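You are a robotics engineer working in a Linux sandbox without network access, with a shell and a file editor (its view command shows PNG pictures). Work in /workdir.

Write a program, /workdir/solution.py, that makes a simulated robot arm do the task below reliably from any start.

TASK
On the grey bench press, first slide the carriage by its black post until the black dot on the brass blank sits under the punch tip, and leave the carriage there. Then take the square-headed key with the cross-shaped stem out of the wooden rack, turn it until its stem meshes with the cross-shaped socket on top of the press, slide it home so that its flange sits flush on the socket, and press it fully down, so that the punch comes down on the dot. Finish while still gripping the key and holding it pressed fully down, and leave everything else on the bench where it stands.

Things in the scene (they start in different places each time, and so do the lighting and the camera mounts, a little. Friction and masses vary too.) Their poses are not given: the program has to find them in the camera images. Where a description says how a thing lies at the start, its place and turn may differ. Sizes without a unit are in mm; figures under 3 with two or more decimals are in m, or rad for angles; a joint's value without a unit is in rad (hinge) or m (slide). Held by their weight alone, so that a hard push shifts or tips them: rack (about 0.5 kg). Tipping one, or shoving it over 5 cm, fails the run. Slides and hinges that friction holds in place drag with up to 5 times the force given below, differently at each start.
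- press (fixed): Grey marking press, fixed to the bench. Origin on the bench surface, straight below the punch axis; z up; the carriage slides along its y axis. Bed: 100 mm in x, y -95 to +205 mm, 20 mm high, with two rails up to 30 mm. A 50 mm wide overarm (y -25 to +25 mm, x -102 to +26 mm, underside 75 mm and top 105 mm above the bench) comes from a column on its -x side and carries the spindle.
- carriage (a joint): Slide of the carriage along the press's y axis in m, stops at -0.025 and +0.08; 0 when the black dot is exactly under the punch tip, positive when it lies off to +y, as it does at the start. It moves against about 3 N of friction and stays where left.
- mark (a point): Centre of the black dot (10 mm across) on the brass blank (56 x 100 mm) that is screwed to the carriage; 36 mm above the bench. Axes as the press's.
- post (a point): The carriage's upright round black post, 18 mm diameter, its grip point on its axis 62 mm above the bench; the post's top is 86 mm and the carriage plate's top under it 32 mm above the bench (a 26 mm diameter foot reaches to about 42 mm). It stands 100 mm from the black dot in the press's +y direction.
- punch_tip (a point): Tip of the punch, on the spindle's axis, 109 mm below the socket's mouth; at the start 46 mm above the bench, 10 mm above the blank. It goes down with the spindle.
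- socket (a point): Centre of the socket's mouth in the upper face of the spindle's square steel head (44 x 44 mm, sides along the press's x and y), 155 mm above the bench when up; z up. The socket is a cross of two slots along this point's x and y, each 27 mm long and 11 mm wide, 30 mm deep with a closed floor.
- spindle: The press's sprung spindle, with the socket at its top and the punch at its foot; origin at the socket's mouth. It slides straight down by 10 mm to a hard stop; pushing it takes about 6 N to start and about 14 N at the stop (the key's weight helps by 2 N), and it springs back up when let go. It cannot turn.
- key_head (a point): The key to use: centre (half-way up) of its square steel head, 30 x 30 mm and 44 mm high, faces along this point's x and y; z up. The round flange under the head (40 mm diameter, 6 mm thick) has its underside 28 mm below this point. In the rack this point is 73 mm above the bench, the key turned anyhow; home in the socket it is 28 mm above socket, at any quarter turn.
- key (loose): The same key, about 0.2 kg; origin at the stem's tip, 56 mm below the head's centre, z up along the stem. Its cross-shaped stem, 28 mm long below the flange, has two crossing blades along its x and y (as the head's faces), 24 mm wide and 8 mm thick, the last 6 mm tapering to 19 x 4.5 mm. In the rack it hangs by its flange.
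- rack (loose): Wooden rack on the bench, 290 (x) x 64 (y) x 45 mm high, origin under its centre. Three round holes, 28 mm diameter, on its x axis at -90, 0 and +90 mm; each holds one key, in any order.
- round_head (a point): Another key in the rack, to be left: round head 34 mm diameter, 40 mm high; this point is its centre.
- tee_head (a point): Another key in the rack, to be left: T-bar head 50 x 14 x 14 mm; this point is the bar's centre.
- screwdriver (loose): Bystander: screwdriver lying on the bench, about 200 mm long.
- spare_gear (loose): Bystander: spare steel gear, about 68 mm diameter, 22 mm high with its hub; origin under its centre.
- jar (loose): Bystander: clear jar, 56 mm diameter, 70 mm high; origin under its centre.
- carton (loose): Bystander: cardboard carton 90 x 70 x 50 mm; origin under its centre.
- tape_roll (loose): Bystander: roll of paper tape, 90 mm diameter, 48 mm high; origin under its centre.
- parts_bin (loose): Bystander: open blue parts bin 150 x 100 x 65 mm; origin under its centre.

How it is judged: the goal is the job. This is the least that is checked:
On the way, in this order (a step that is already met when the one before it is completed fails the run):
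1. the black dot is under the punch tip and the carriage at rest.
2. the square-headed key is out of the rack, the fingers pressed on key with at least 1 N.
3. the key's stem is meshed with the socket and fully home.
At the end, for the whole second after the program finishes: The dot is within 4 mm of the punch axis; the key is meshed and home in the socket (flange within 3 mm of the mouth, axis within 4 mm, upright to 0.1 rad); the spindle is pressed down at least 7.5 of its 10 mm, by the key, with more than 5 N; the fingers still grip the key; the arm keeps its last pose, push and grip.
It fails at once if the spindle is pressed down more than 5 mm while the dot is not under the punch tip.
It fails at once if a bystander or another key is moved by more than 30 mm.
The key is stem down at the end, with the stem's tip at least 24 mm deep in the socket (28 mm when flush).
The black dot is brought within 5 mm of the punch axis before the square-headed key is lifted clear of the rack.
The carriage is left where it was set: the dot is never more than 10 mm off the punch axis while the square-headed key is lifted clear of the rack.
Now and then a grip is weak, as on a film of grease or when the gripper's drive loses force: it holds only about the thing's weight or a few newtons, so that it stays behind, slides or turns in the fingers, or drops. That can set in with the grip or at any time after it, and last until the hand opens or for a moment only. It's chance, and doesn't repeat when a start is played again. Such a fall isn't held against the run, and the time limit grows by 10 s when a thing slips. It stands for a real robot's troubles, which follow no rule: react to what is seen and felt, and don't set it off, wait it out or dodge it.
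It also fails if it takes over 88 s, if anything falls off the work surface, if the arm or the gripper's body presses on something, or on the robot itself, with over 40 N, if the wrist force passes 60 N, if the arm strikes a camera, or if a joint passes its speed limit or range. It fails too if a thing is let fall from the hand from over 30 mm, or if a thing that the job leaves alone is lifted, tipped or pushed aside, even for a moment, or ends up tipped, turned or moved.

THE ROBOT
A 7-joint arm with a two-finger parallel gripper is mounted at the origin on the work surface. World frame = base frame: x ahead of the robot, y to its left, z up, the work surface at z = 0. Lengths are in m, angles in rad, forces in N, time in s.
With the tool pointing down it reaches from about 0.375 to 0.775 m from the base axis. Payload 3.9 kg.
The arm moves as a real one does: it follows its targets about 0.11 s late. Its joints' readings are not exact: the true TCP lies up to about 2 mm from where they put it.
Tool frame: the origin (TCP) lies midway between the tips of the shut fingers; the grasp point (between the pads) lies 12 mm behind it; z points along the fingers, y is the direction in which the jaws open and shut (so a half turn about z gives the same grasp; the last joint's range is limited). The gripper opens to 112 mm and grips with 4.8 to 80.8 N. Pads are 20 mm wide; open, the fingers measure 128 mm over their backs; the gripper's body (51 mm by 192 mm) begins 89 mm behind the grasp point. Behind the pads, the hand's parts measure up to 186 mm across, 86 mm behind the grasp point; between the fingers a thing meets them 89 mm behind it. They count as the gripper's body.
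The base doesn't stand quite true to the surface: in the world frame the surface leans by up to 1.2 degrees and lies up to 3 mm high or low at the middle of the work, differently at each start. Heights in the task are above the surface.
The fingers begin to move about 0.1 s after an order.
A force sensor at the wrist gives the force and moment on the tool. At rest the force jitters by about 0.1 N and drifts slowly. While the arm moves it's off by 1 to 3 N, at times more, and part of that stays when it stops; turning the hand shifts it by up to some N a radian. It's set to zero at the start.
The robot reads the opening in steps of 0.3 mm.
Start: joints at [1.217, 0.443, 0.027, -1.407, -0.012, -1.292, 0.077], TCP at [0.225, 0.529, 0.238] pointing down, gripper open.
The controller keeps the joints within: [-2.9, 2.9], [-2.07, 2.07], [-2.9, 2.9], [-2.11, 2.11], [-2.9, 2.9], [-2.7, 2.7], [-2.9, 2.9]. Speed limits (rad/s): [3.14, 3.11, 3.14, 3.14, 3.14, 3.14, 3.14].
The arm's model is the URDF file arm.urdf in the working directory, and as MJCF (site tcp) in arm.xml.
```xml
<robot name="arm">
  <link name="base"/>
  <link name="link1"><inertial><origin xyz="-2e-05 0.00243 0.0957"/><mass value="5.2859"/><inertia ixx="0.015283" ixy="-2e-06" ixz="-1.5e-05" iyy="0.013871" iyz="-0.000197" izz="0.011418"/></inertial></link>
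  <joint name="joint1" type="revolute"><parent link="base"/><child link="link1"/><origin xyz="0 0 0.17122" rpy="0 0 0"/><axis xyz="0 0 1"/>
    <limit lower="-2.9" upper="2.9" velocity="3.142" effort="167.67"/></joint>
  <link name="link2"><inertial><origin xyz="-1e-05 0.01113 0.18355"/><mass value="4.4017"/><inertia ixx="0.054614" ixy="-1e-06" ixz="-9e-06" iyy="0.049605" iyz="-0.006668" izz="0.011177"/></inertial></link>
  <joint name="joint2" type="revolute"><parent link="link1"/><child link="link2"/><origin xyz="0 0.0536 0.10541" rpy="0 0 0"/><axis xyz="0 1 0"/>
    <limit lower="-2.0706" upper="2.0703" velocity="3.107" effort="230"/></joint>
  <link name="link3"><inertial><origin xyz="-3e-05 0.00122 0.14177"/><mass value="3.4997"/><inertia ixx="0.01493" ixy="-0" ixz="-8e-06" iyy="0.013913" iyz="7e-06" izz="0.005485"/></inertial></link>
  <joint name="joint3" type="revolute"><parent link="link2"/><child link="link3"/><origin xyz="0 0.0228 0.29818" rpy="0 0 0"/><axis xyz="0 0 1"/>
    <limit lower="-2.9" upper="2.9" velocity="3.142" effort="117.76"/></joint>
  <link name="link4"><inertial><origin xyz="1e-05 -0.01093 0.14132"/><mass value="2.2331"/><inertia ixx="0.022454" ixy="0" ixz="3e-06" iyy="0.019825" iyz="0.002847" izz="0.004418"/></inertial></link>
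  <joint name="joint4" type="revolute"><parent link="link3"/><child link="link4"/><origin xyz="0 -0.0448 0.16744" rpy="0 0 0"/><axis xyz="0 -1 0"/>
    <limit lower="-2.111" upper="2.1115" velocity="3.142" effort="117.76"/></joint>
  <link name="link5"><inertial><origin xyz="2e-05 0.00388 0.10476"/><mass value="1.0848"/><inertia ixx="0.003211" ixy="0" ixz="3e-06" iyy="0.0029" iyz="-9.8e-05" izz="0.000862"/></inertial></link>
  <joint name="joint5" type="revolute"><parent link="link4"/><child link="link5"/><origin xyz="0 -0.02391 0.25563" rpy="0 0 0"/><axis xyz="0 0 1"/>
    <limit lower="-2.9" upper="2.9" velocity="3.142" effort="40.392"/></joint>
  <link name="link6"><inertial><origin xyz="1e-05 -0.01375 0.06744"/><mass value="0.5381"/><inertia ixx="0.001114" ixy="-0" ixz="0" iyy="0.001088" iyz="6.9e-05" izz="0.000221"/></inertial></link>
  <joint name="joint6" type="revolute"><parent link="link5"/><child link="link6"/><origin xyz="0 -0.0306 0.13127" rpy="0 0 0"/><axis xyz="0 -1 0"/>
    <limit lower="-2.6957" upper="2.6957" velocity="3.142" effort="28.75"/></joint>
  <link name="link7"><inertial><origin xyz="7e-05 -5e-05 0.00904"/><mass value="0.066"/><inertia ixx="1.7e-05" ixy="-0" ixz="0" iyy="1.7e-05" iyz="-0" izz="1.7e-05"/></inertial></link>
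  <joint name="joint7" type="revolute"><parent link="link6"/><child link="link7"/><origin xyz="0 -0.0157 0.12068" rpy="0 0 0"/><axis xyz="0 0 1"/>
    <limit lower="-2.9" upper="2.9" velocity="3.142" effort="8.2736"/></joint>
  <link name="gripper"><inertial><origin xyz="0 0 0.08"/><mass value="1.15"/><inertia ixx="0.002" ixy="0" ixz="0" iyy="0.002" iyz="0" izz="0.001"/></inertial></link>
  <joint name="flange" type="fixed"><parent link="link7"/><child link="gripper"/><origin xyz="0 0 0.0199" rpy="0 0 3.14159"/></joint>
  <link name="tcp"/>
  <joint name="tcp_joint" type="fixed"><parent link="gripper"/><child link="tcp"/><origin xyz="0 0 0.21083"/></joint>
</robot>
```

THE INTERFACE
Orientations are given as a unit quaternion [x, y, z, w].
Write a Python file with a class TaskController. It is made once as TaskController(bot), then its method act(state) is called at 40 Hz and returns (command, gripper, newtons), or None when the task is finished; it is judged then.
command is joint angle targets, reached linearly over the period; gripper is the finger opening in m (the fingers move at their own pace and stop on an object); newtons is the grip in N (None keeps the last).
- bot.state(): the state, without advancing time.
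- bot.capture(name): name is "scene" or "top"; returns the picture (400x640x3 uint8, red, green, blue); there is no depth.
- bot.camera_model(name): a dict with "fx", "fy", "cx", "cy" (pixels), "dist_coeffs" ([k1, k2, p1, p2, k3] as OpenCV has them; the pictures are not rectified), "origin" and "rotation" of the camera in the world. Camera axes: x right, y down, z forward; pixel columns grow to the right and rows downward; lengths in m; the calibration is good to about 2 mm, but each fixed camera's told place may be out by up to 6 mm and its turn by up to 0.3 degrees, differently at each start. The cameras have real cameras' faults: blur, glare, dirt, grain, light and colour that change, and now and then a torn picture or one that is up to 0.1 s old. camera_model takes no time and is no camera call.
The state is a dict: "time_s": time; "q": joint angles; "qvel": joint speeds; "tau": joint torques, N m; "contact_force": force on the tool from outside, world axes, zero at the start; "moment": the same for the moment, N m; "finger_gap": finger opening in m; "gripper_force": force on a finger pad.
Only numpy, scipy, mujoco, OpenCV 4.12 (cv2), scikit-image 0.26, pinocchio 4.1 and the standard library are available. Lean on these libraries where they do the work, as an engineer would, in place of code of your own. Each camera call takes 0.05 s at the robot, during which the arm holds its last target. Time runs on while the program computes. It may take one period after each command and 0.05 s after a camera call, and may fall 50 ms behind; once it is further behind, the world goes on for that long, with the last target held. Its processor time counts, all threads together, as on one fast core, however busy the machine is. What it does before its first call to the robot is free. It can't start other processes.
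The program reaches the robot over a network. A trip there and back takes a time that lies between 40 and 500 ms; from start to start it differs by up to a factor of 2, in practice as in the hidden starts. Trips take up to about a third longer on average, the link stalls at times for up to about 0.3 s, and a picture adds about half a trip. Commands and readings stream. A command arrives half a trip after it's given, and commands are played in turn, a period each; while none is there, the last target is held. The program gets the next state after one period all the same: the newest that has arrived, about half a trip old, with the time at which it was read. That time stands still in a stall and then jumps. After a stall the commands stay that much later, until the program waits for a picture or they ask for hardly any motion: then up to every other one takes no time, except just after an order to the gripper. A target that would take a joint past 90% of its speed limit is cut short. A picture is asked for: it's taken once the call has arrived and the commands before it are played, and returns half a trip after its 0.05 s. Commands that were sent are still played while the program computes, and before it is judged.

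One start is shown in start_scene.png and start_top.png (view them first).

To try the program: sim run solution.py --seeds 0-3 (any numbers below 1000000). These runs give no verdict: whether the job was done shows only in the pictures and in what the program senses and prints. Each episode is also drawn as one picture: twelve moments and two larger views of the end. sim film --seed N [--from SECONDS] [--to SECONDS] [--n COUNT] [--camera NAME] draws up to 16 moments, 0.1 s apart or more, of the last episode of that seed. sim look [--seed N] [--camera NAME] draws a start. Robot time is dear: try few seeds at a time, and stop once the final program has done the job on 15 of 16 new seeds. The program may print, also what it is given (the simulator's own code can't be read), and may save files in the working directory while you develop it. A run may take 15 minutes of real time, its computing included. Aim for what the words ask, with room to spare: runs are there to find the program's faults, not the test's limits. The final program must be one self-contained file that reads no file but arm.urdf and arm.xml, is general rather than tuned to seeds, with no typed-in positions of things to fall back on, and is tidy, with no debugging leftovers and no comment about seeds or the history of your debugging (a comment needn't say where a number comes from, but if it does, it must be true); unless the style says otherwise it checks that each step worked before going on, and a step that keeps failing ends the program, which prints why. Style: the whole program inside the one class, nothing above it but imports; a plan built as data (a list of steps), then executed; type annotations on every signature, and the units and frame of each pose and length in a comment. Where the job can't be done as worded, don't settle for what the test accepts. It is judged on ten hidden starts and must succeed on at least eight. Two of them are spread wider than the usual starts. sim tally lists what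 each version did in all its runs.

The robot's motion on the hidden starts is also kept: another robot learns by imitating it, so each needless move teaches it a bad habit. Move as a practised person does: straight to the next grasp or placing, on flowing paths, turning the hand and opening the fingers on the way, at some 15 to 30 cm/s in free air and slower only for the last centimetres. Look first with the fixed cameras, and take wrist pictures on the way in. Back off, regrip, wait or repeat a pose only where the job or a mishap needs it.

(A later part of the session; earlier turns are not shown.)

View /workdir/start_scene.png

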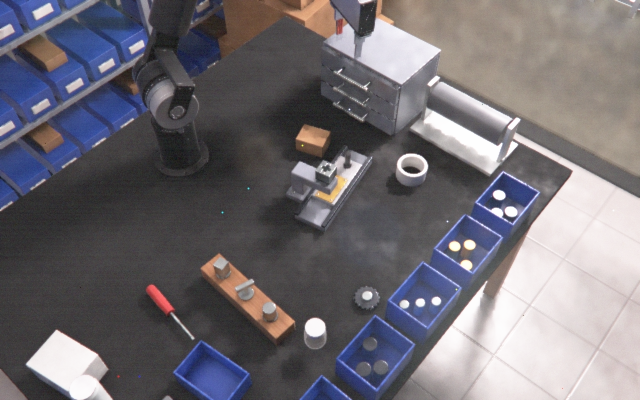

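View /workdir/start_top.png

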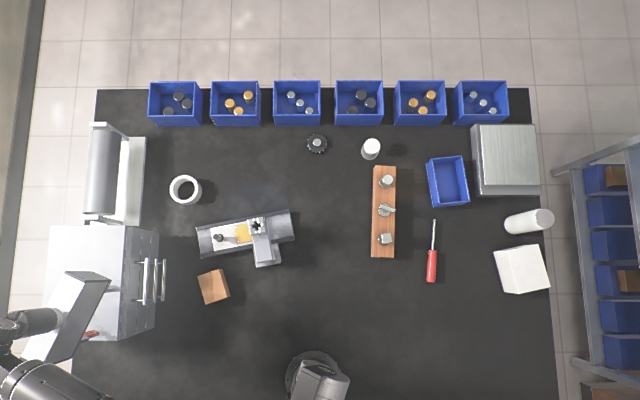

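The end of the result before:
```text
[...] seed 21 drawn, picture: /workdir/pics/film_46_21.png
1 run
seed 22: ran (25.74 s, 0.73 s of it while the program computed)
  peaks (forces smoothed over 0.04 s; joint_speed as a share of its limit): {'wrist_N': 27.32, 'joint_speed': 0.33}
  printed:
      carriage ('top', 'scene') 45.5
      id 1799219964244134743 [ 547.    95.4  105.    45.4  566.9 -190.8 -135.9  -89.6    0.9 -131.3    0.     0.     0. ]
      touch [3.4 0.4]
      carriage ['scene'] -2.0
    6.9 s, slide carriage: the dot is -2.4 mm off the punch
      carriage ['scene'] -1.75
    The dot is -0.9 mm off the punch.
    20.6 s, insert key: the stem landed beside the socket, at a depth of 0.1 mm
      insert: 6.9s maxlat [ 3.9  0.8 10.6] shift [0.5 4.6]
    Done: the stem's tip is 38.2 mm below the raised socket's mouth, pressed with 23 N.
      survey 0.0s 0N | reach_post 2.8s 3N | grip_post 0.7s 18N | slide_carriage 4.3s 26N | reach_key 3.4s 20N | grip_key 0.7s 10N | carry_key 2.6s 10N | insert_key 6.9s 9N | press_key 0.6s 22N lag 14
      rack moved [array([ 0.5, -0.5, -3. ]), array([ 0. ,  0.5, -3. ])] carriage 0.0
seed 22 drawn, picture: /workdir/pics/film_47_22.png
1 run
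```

```bash
cd /workdir && sim run solution.py --seeds 100-103
```

```text
seed 100: ran (19.06 s, 0.37 s of it while the program computed)
  peaks (forces smoothed over 0.04 s; joint_speed as a share of its limit): {'wrist_N': 27.37, 'joint_speed': 0.19}
  printed:
    The dot is 0.6 mm off the punch.
    Done: the stem's tip is 38.1 mm below the raised socket's mouth, pressed with 29 N.
seed 101: ran (18.65 s, 0.38 s of it while the program computed)
  peaks (forces smoothed over 0.04 s; joint_speed as a share of its limit): {'wrist_N': 18.47, 'joint_speed': 0.29}
  printed:
    The dot is 0.4 mm off the punch.
    Done: the stem's tip is 36.6 mm below the raised socket's mouth, pressed with 20 N.
seed 102: ran (17.62 s, 0.39 s of it while the program computed)
  peaks (forces smoothed over 0.04 s; joint_speed as a share of its limit): {'wrist_N': 23.0, 'joint_speed': 0.36}
  printed:
    The dot is 0.2 mm off the punch.
    Done: the stem's tip is 38.0 mm below the raised socket's mouth, pressed with 24 N.
seed 103: ran (18.2 s, 0.4 s of it while the program computed)
  peaks (forces smoothed over 0.04 s; joint_speed as a share of its limit): {'wrist_N': 20.44, 'joint_speed': 0.36}
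  printed:
    The dot is -0.8 mm off the punch.
    Done: the stem's tip is 33.5 mm below the raised socket's mouth, pressed with 23 N.
seed 100 drawn, picture: /workdir/pics/film_51_100.png
seed 101 drawn, picture: /workdir/pics/film_51_101.png
seed 102 drawn, picture: /workdir/pics/film_51_102.png
seed 103 drawn, picture: /workdir/pics/film_51_103.png
4 run
```

View /workdir/pics/film_51_103.png

View /workdir/pics/film_51_101.png

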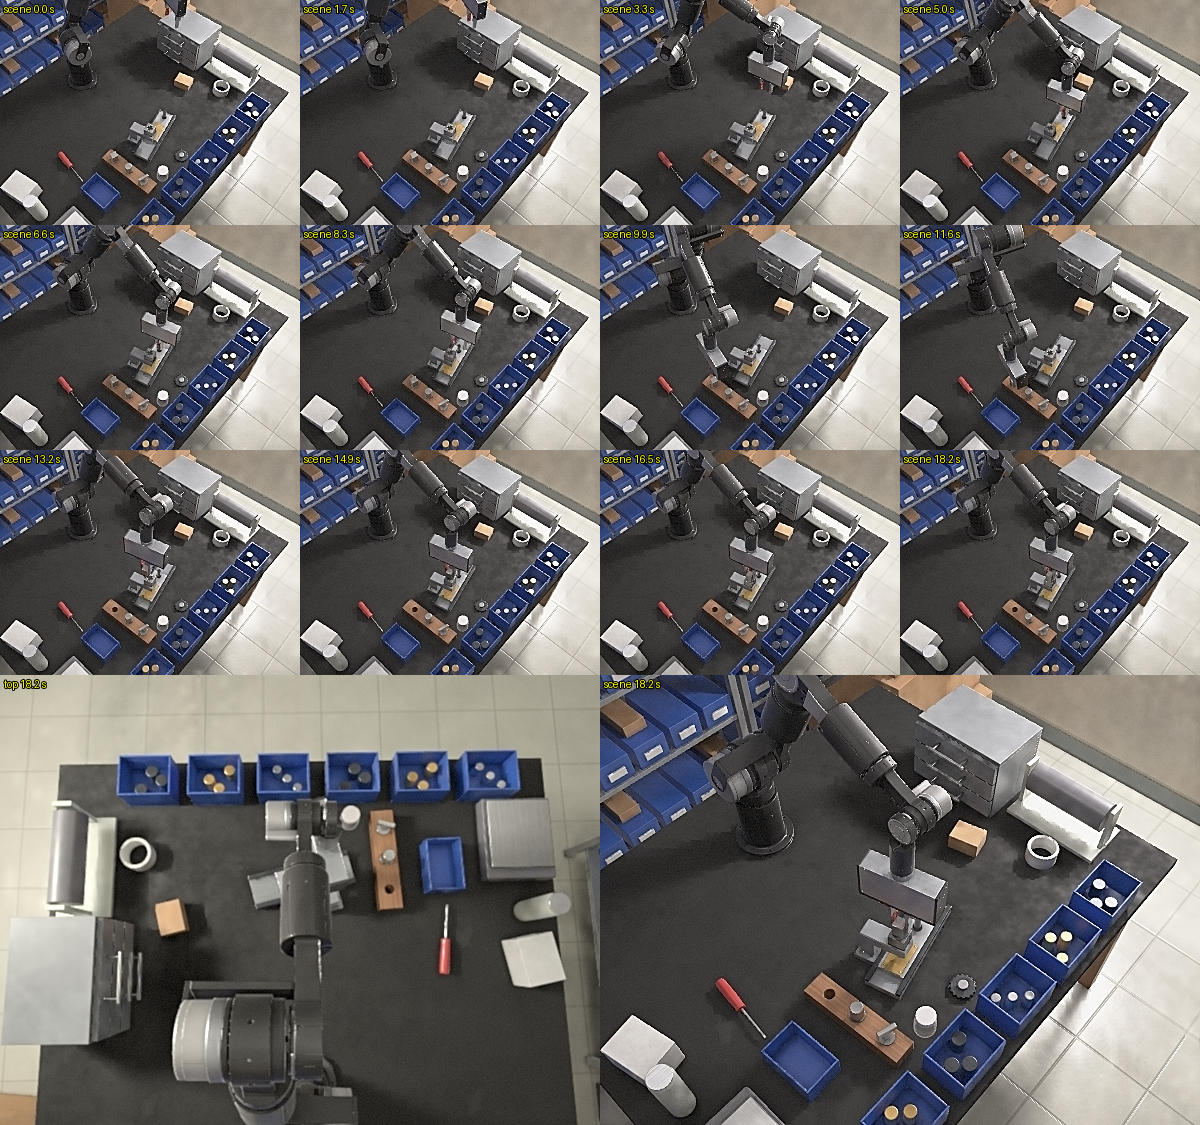

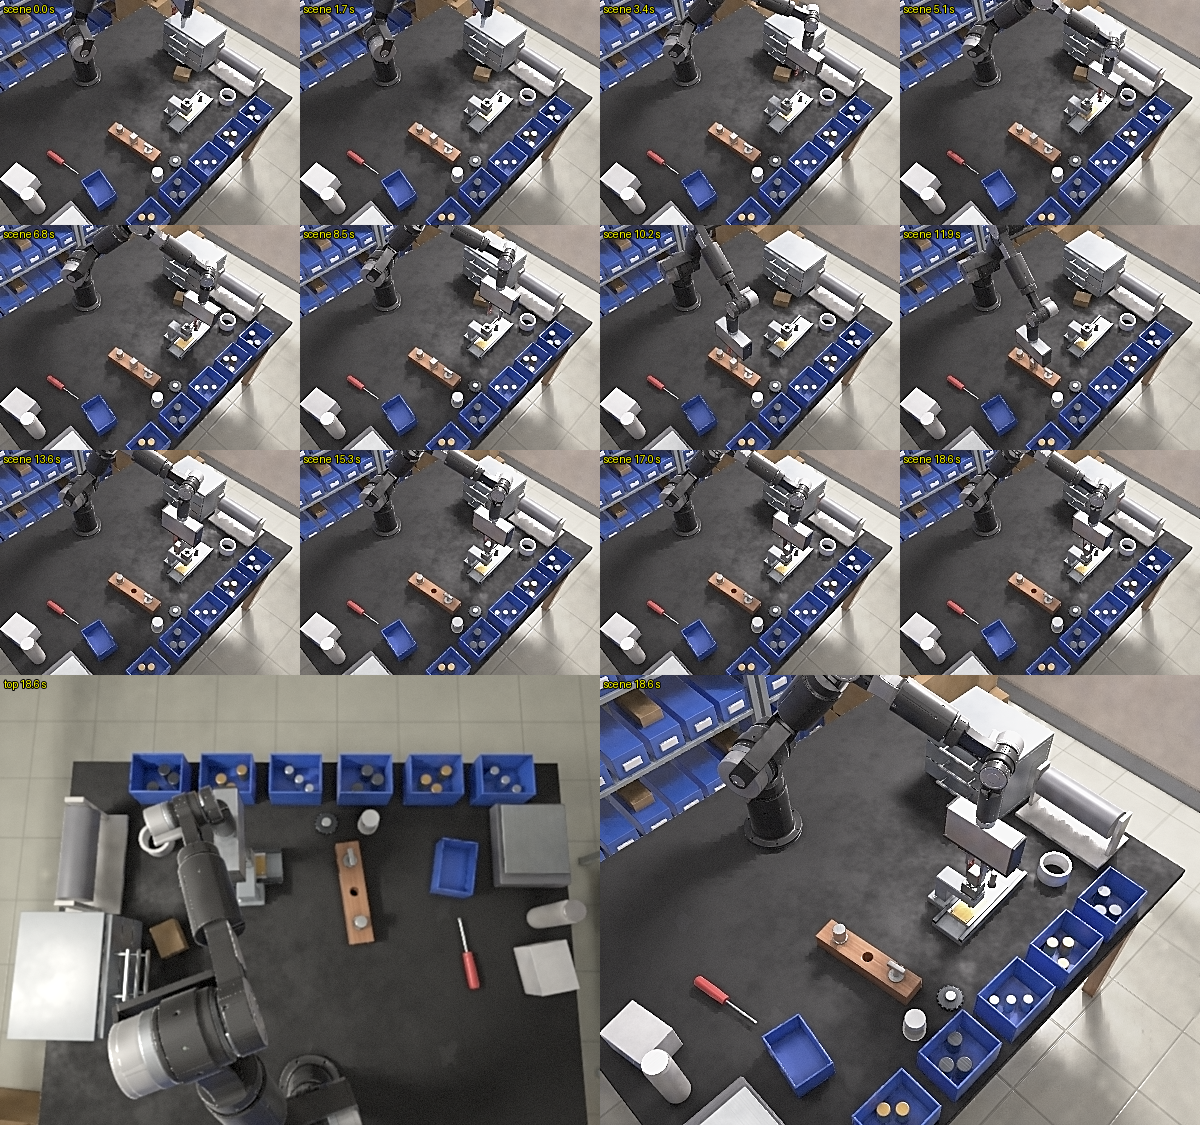

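```bash
cd /workdir && sim run dev/log.py --seeds 103-103; cd dev; OMP_NUM_THREADS=1 python - <<'E'
import pickle,numpy as np,glob,os
np.set_printoptions(suppress=True,linewidth=200,precision=1)
d=pickle.load(open(max(glob.glob('../data/x_*.pkl'),key=os.path.getmtime),'rb'));L=d['log']
print(d['x'][12:15]*1e3)
for t in ('grip_key',):
  for l in [l for l in L if l['tag']==t][-3:]: print(t,l['pm']*1e3,np.array(l['contact_force'])-l['un'],l['tip']*1e3)
L=[l for l in L if l['tag'] in('insert_key','press_key')]
for l in L[-60::2]: print(l['tag'],'%.2f'%l['time_s'],'%.1f %.1f'%(l['p'][2]*1e3,l['pm'][2]*1e3),np.array(l['contact_force'])-l['un'],'%.1f %.0f'%(l['finger_gap']*1e3,l['gripper_force']),l['tip']*1e3)
E
```

```text
seed 103: ran (18.24 s, 0.4 s of it while the program computed)
  peaks (forces smoothed over 0.04 s; joint_speed as a share of its limit): {'wrist_N': 20.65, 'joint_speed': 0.36}
  printed:
      carriage ('top', 'scene') 62.75
      id 1799220264742723372 [ 584.   -48.7  250.1   62.7  623.  -240.1   59.   -89.4    0.4 -361.1    0.     0.     0. ]
      touch [0.7 0.2]
      carriage ['scene'] -0.5
    The dot is -0.7 mm off the punch.
      insert: 2.2s maxlat [ 1.7  1.8 10.9] shift [0.4 0.1]
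    Done: the stem's tip is 37.5 mm below the raised socket's mouth, pressed with 22 N.
      survey 0.0s 0N | reach_post 3.1s 3N | grip_post 0.7s 3N | slide_carriage 2.2s 18N | reach_key 3.1s 15N | grip_key 0.7s 4N | carry_key 2.3s 5N | insert_key 2.3s 9N | press_key 0.6s 21N lag 14
      rack moved [array([ 0., -1., -3.]), array([-2.,  1.,  0.])] carriage 1.0
seed 103 drawn, picture: /workdir/pics/film_52_103.png
1 run
[-0.5  7.9 -0.8]
grip_key [ 534.7 -244.7   59.5] [ 2.8 -0.9 -0.6] [0. 0. 0.]
grip_key [ 534.7 -244.7   59.5] [1.1 0.6 1.9] [0. 0. 0.]
grip_key [ 534.7 -244.7   59.4] [1.1 0.1 2. ] [0. 0. 0.]
insert_key 14.62 179.7 188.0 [ 0.2 -0.3  0.2] 29.7 70 [-0.2 -0.  43.1]
insert_key 14.67 178.2 187.2 [0.3 0.1 0.2] 29.7 70 [-0.2 -0.  43.1]
insert_key 14.72 176.7 186.4 [-0.1  0.4  0.2] 29.7 70 [-0.2 -0.  43.1]
insert_key 14.77 175.2 185.7 [0.1 0.2 0.7] 29.7 70 [-0.2 -0.  43.1]
insert_key 14.82 173.7 184.6 [-0.6 -0.1  0.4] 29.7 70 [-0.2 -0.  43.1]
insert_key 14.86 172.4 183.4 [-0.2  0.3 -0.1] 29.7 70 [-0.2 -0.  43.1]
insert_key 14.90 171.1 182.2 [ 0.1  0.  -0.1] 29.7 70 [-0.2 -0.  43.1]
insert_key 14.97 169.7 179.8 [ 0.1 -0.1 -0. ] 29.7 70 [-0.2 -0.  43.1]
insert_key 15.03 168.2 178.3 [ 0.5 -0.1 -0.3] 29.7 70 [-0.2 -0.  43.1]
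insert_key 15.07 166.7 176.8 [0.1 0.2 0.1] 29.7 70 [-0.2 -0.  43.1]
insert_key 15.12 165.2 175.5 [-0.2  0.8 -0.2] 29.7 70 [-0.2 -0.  43.1]
insert_key 15.17 163.7 174.1 [-0.4  0.5  0.5] 29.7 70 [-0.2 -0.  43.1]
insert_key 15.22 162.2 172.5 [-0.3  0.1  0.4] 29.7 70 [-0.2 -0.  43.1]
insert_key 15.27 160.7 171.3 [-0.4  0.   0.2] 29.7 70 [-0.2 -0.  43.1]
insert_key 15.32 159.3 169.9 [-1.3  0.7  7. ] 29.7 70 [-0.2 -0.  43.1]
insert_key 15.38 158.5 168.9 [-1.5  0.4  7.9] 29.7 70 [-0.2 -0.  43.1]
insert_key 15.43 158.0 167.8 [-1.7  0.   9. ] 29.7 70 [-0.2 -0.  43.1]
insert_key 15.47 157.8 166.4 [-1.6  1.4 10.2] 29.7 70 [-0.2 -0.  43.1]
insert_key 15.52 157.6 165.3 [-1.9  1.  10.8] 29.7 70 [-0.2 -0.  43.1]
press_key 15.57 157.6 163.8 [-2.5  1.5 12.1] 29.7 70 [-0.2 -0.  43.1]
press_key 15.62 157.6 162.4 [-2.6  1.8 13. ] 29.7 70 [-0.2 -0.  43.1]
press_key 15.67 157.6 161.5 [-2.4  1.2 13.5] 29.7 70 [-0.2 -0.  43.1]
press_key 15.72 157.5 160.6 [-2.   1.5 14.1] 29.7 70 [-0.2 -0.  43.1]
press_key 15.77 157.5 160.2 [-3.3  2.2 20.9] 29.7 70 [-0.2 -0.  43.1]
press_key 15.82 157.5 160.2 [-3.2  2.4 21.6] 29.7 70 [-0.2 -0.  43.1]
press_key 15.88 157.5 160.2 [-4.3  2.4 22.5] 29.7 70 [-0.2 -0.  43.1]
press_key 15.93 157.5 160.2 [-4.5  2.5 22.4] 29.7 70 [-0.2 -0.  43.1]
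press_key 15.97 157.5 160.2 [-4.4  2.6 22.4] 29.7 70 [-0.2 -0.  43.1]
press_key 16.02 157.5 160.2 [-4.4  2.5 22.4] 29.7 70 [-0.2 -0.  43.1]
press_key 16.07 157.5 160.2 [-4.4  2.7 22.3] 29.7 70 [-0.2 -0.  43.1]
```

```bash
cd /workdir && sim run solution.py --seeds 104-109
```

```text
seed 104: ran (21.8 s, 0.4 s of it while the program computed)
  peaks (forces smoothed over 0.04 s; joint_speed as a share of its limit): {'wrist_N': 20.53, 'joint_speed': 0.28}
  printed:
    The dot is 0.6 mm off the punch.
    12.1 s, carry key: the key stayed behind in the rack
    Done: the stem's tip is 37.6 mm below the raised socket's mouth, pressed with 22 N.
seed 105: ran (18.68 s, 0.33 s of it while the program computed)
  peaks (forces smoothed over 0.04 s; joint_speed as a share of its limit): {'wrist_N': 25.27, 'joint_speed': 0.28}
  printed:
    The dot is 0.7 mm off the punch.
    Done: the stem's tip is 38.5 mm below the raised socket's mouth, pressed with 22 N.
seed 106: ran (18.59 s, 0.43 s of it while the program computed)
  peaks (forces smoothed over 0.04 s; joint_speed as a share of its limit): {'wrist_N': 27.23, 'joint_speed': 0.31}
  printed:
    The dot is -0.3 mm off the punch.
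    Done: the stem's tip is 38.1 mm below the raised socket's mouth, pressed with 28 N.
seed 107: ran (18.65 s, 0.48 s of it while the program computed)
  peaks (forces smoothed over 0.04 s; joint_speed as a share of its limit): {'wrist_N': 19.59, 'joint_speed': 0.31}
  printed:
    The dot is -0.9 mm off the punch.
    Done: the stem's tip is 36.8 mm below the raised socket's mouth, pressed with 20 N.
seed 108: ran (17.67 s, 0.41 s of it while the program computed)
  peaks (forces smoothed over 0.04 s; joint_speed as a share of its limit): {'wrist_N': 24.34, 'joint_speed': 0.28}
  printed:
    The dot is 0.0 mm off the punch.
    Done: the stem's tip is 35.6 mm below the raised socket's mouth, pressed with 24 N.
seed 109: ran (17.86 s, 0.32 s of it while the program computed)
  peaks (forces smoothed over 0.04 s; joint_speed as a share of its limit): {'wrist_N': 27.5, 'joint_speed': 0.27}
  printed:
    The dot is 0.7 mm off the punch.
    Done: the stem's tip is 36.9 mm below the raised socket's mouth, pressed with 28 N.
seed 104 drawn, picture: /workdir/pics/film_58_104.png
seed 105 drawn, picture: /workdir/pics/film_58_105.png
seed 106 drawn, picture: /workdir/pics/film_58_106.png
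seed 107 drawn, picture: /workdir/pics/film_58_107.png
seed 108 drawn, picture: /workdir/pics/film_58_108.png
seed 109 drawn, picture: /workdir/pics/film_58_109.png
6 run
```

```bash
cd /workdir && sim film --seed 104 --from 10 --to 16.5 --n 12 --camera scene; sim run solution.py --seeds 110-115
```

View /workdir/pics/film_58_104.png

```text
picture: /workdir/pics/part_1_104.png
seed 110: ran (19.34 s, 0.47 s of it while the program computed)
  peaks (forces smoothed over 0.04 s; joint_speed as a share of its limit): {'wrist_N': 26.79, 'joint_speed': 0.29}
  printed:
    The dot is -1.2 mm off the punch.
    Done: the stem's tip is 36.8 mm below the raised socket's mouth, pressed with 28 N.
seed 111: ran (22.79 s, 0.48 s of it while the program computed)
  peaks (forces smoothed over 0.04 s; joint_speed as a share of its limit): {'wrist_N': 26.73, 'joint_speed': 0.36}
  printed:
    The dot is -0.5 mm off the punch.
    12.5 s, carry key: the key stayed behind in the rack
    Done: the stem's tip is 36.7 mm below the raised socket's mouth, pressed with 28 N.
seed 112: ran (27.86 s, 0.34 s of it while the program computed)
  peaks (forces smoothed over 0.04 s; joint_speed as a share of its limit): {'wrist_N': 22.81, 'joint_speed': 0.22}
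  printed:
    The dot is -0.3 mm off the punch.
    11.6 s, carry key: the key stayed behind in the rack
    23.0 s, press key: the push does not hold: 9 N at a depth of 41 mm, 70 N on the pads
    Done: the stem's tip is 38.1 mm below the raised socket's mouth, pressed with 22 N.
seed 113: ran (18.01 s, 0.34 s of it while the program computed)
  peaks (forces smoothed over 0.04 s; joint_speed as a share of its limit): {'wrist_N': 35.19, 'joint_speed': 0.33}
  printed:
    The dot is 0.0 mm off the punch.
    Done: the stem's tip is 37.1 mm below the raised socket's mouth, pressed with 35 N.
seed 114: ran (18.17 s, 0.38 s of it while the program computed)
  peaks (forces smoothed over 0.04 s; joint_speed as a share of its limit): {'wrist_N': 20.11, 'joint_speed': 0.35}
  printed:
    The dot is 0.0 mm off the punch.
    Done: the stem's tip is 36.4 mm below the raised socket's mouth, pressed with 22 N.
seed 115: ran (19.97 s, 0.34 s of it while the program computed)
  peaks (forces smoothed over 0.04 s; joint_speed as a share of its limit): {'wrist_N': 20.6, 'joint_speed': 0.33}
  printed:
    The dot is 0.5 mm off the punch.
    Done: the stem's tip is 36.1 mm below the raised socket's mouth, pressed with 21 N.
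seed 110 drawn, picture: /workdir/pics/film_64_110.png
seed 111 drawn, picture: /workdir/pics/film_64_111.png
seed 112 drawn, picture: /workdir/pics/film_64_112.png
seed 113 drawn, picture: /workdir/pics/film_64_113.png
seed 114 drawn, picture: /workdir/pics/film_64_114.png
seed 115 drawn, picture: /workdir/pics/film_64_115.png
6 run
```

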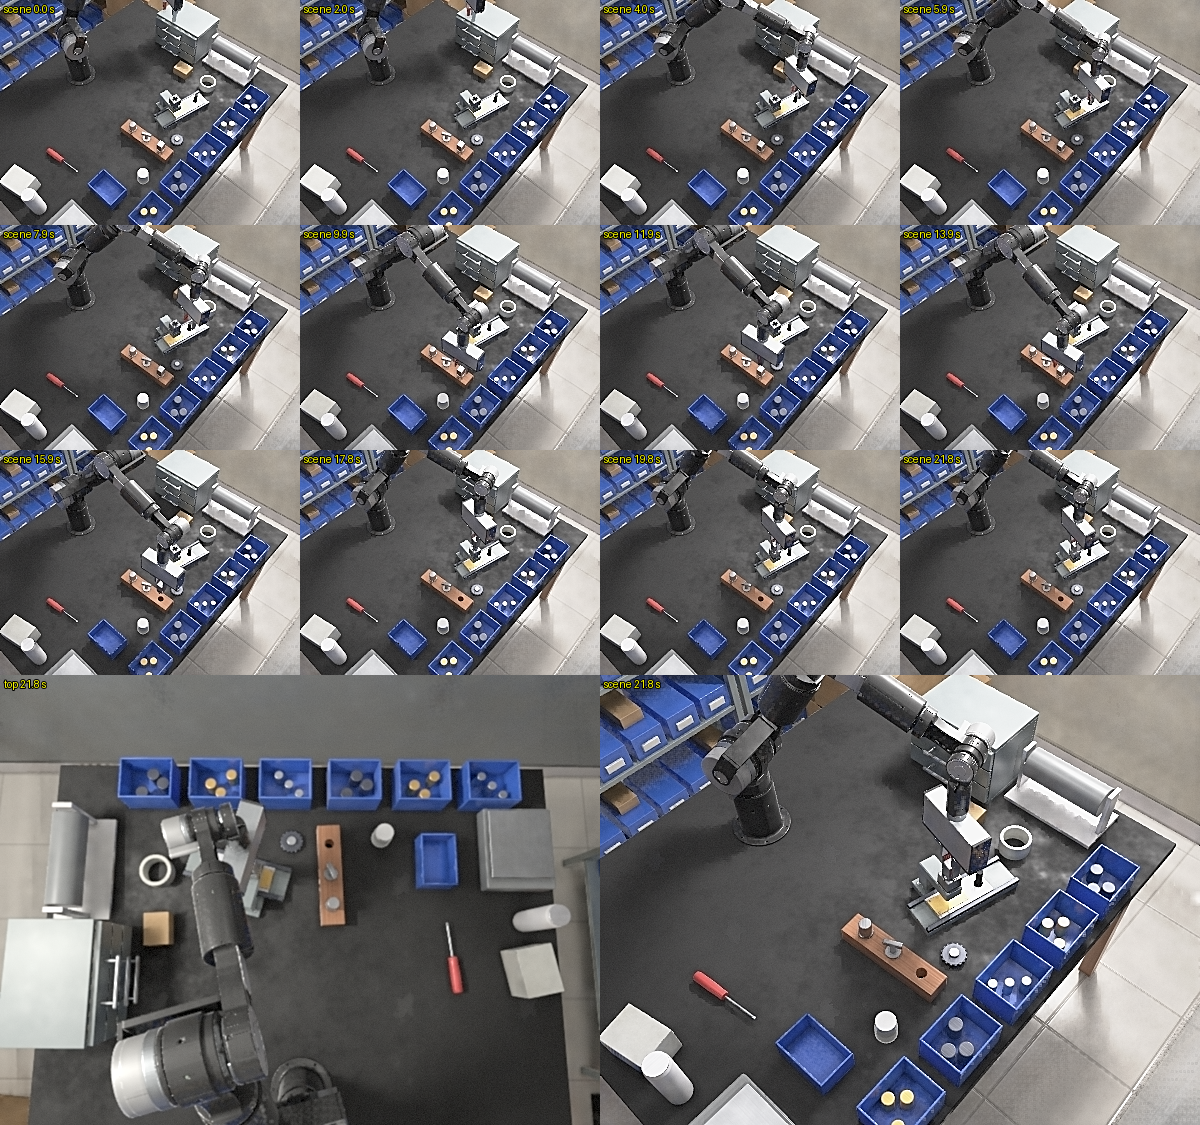

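```bash
cd /workdir && python - <<'E'
import cv2,glob,numpy as np
fs=[glob.glob(f'pics/film_{v}_{s}.png')[0] for v,ss in((51,range(100,104)),(58,range(104,110)),(64,range(110,116))) for s in ss]
ends=[];diffs=[]
for f in fs:
    im=cv2.imread(f); a=im[:225,:300]; b=im[450:675,900:1200]
    g=lambda x:(lambda y:y/y.mean())(cv2.GaussianBlur(cv2.cvtColor(x,6).astype('f4'),(0,0),.8))
    d=np.clip(np.dstack([g(a),g(b),g(b)])*90,0,255).astype('u1')
    d=cv2.resize(d[50:,30:270],None,fx=1.6,fy=1.6); cv2.putText(d,f[-7:-4],(5,20),0,.6,(0,255,0),2); diffs.append(d)
    e=cv2.resize(im[775:1075,780:1120],(384,338)); cv2.putText(e,f[-7:-4],(5,20),0,.6,(0,255,0),2); ends.append(e)
for n,l in(('diffs',diffs),('ends',ends)): cv2.imwrite(f'pics/{n}.png',np.vstack([np.hstack(l[i:i+4]) for i in range(0,16,4)]))
E
sim tally | tail -30; grep -n -i -E "seed|debug|todo" solution.py; python - <<'E'
import ast
t=ast.parse(open('/workdir/solution.py').read())
print([type(n).__name__ for n in t.body])
for n in ast.walk(t):
    if isinstance(n,ast.FunctionDef) and (n.returns is None or any(a.annotation is None and a.arg!='self' for a in n.args.args)): print('unannotated',n.name)
E
```

View /workdir/pics/diffs.png

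View /workdir/pics/ends.png

```text
version 1, dev/grab.py: 2 runs, on seeds 0-1; peak wrist force 0 N, highest fall 0 mm, largest shift of a thing to be left alone 0 mm
version 2, dev/grab.py: 14 runs, on seeds 2-15; peak wrist force 0 N, highest fall 0 mm, largest shift of a thing to be left alone 0 mm
version 3, dev/x1.py: 2 runs, on seeds 0-1; peak wrist force 51 N, highest fall 0 mm, largest shift of a thing to be left alone 3 mm
version 4, dev/log.py: 4 runs, on seeds 2-5; peak wrist force 43 N, highest fall 0 mm, largest shift of a thing to be left alone 0 mm
version 5, dev/log.py: 3 runs, on seeds 3-5; peak wrist force 35 N, highest fall 0 mm, largest shift of a thing to be left alone 1 mm
version 6, dev/log.py: 9 runs, on seeds 5-10,17-18,103; peak wrist force 30 N, highest fall 3 mm, largest shift of a thing to be left alone 0 mm
version 7, dev/fault.py: 9 runs, on seeds 11-16; peak wrist force 35 N, highest fall 156 mm, largest shift of a thing to be left alone 3 mm
version 8, dev/fault.py: 5 runs, on seeds 19-22; peak wrist force 28 N, highest fall 19 mm, largest shift of a thing to be left alone 0 mm
version 9, solution.py as it stands: 16 runs, on seeds 100-115; peak wrist force 35 N, highest fall 2 mm, largest shift of a thing to be left alone 0 mm
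['Import', 'ImportFrom', 'ImportFrom', 'Import', 'Import', 'Import', 'ImportFrom', 'ImportFrom', 'ClassDef']
```

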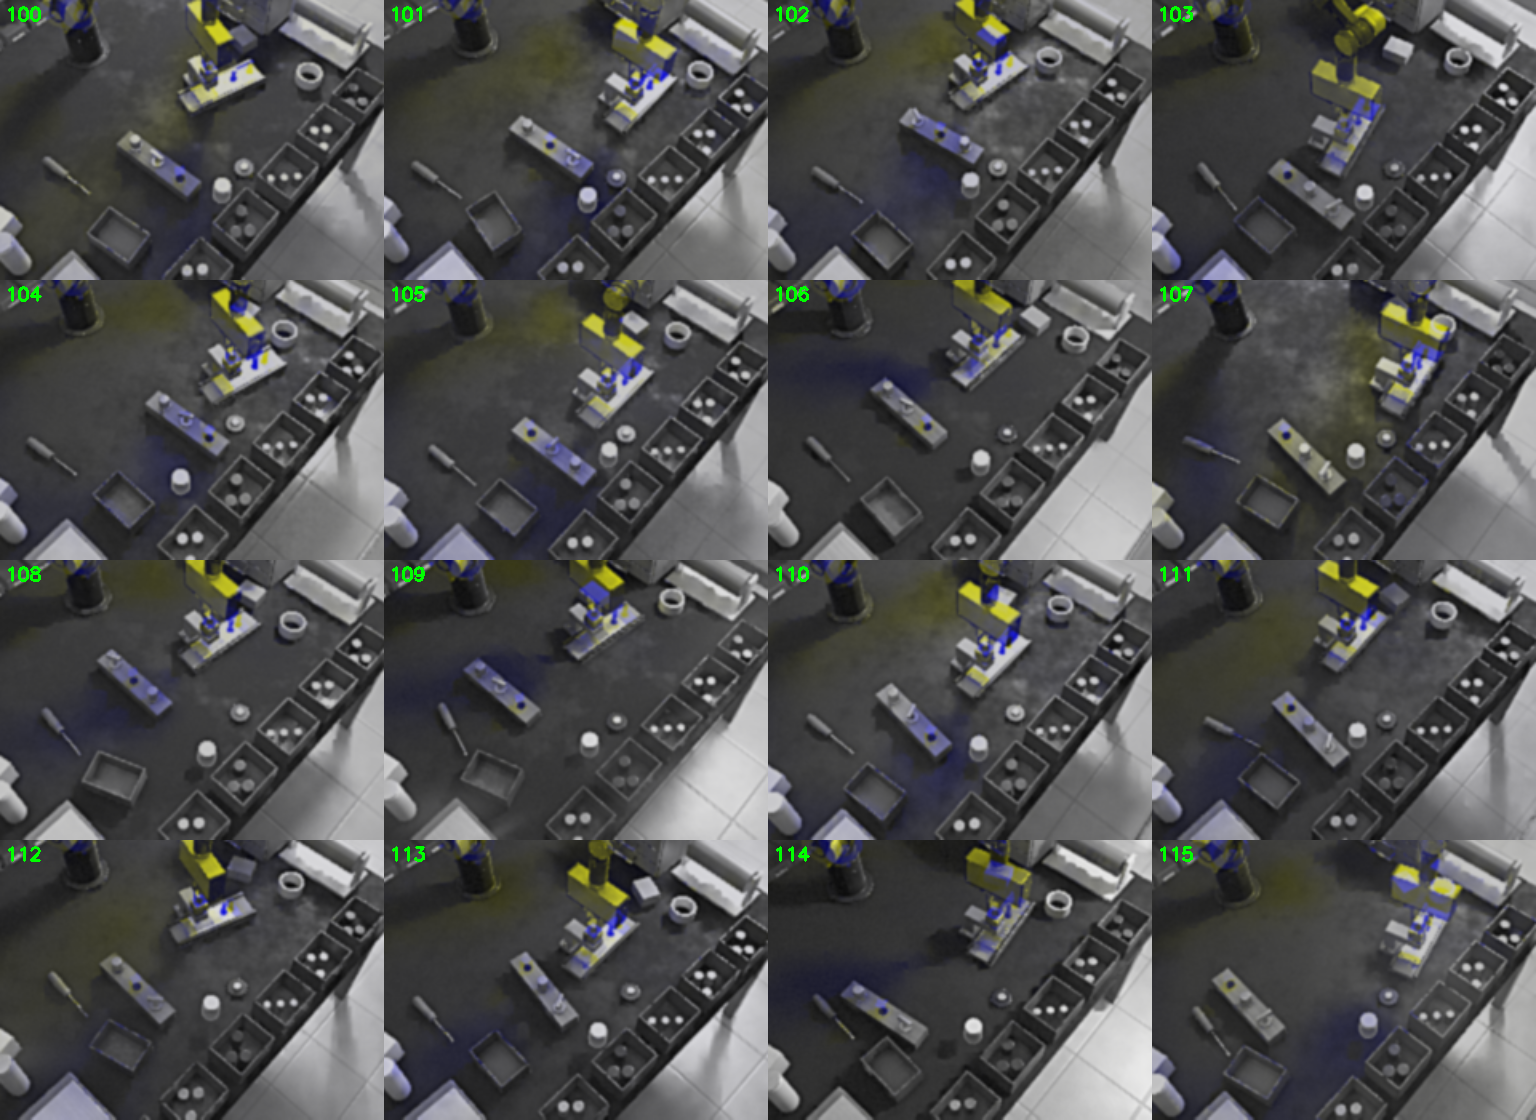

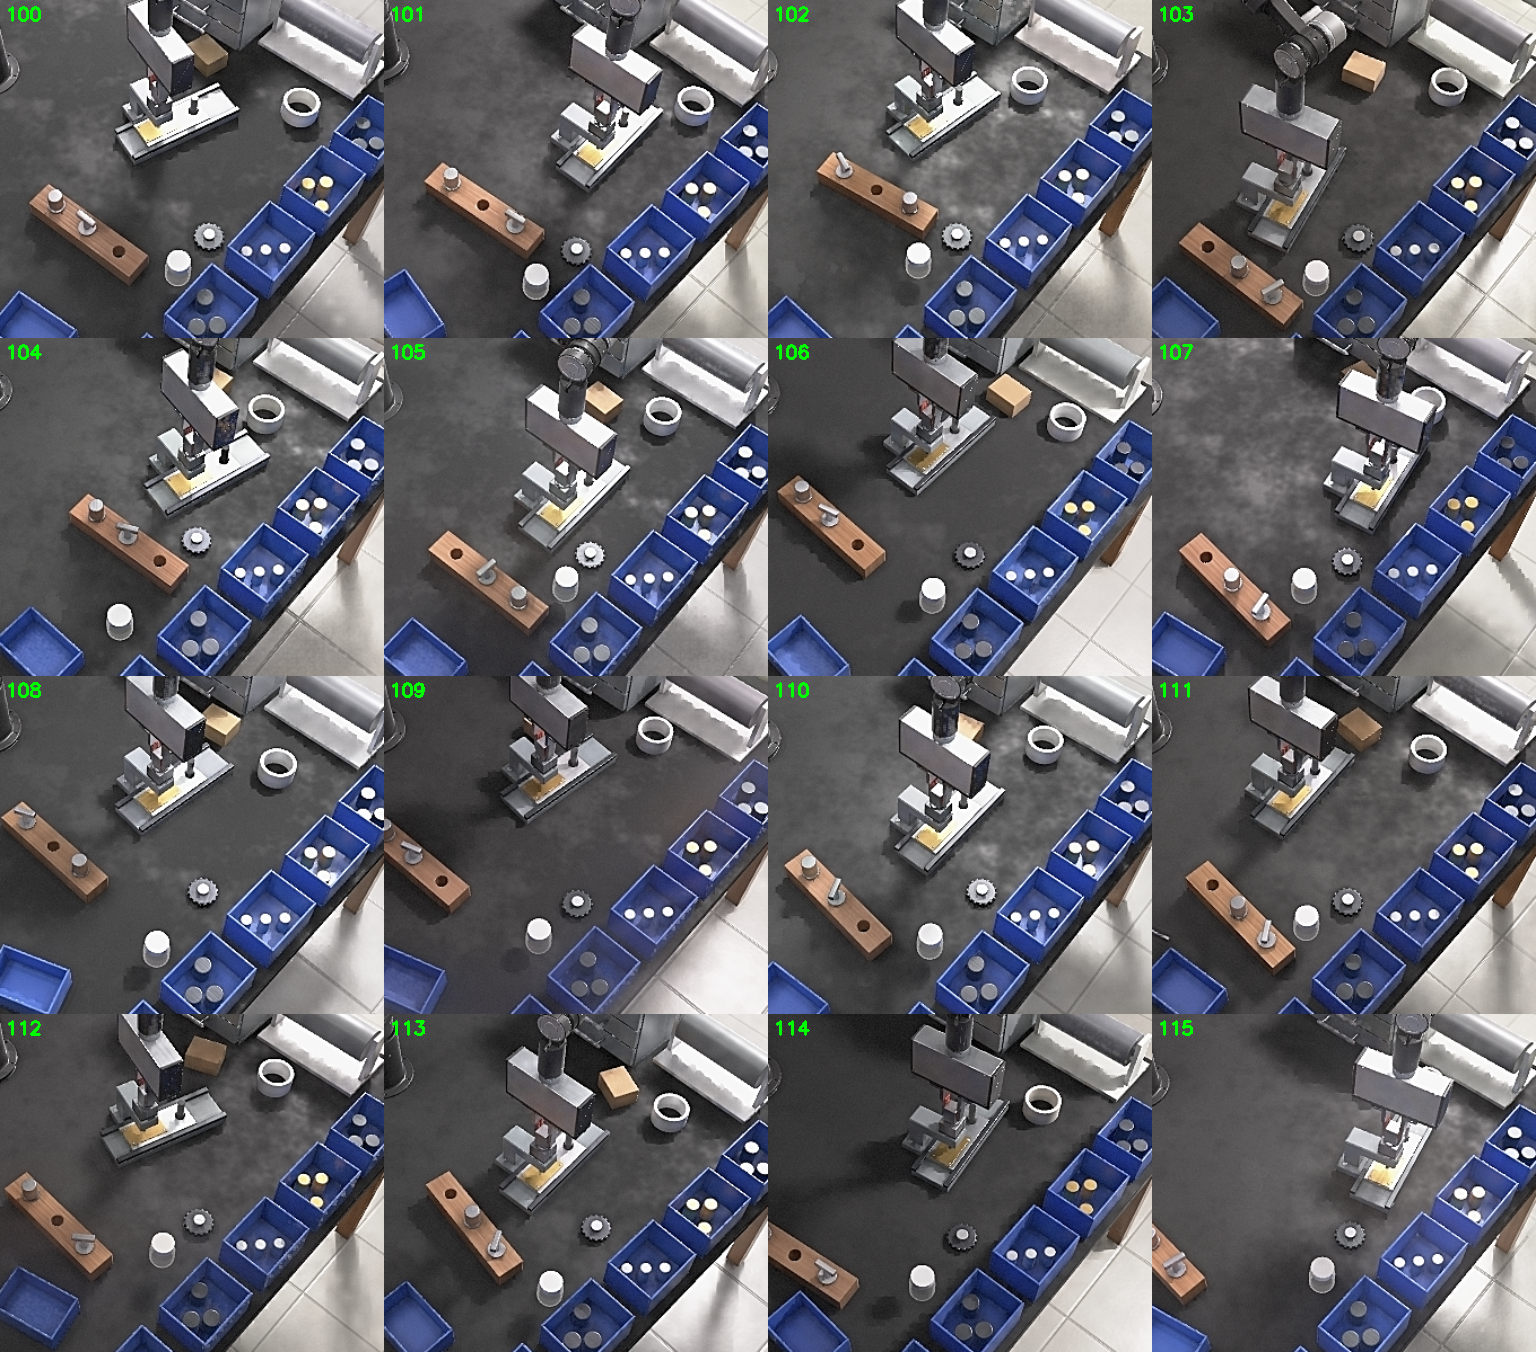

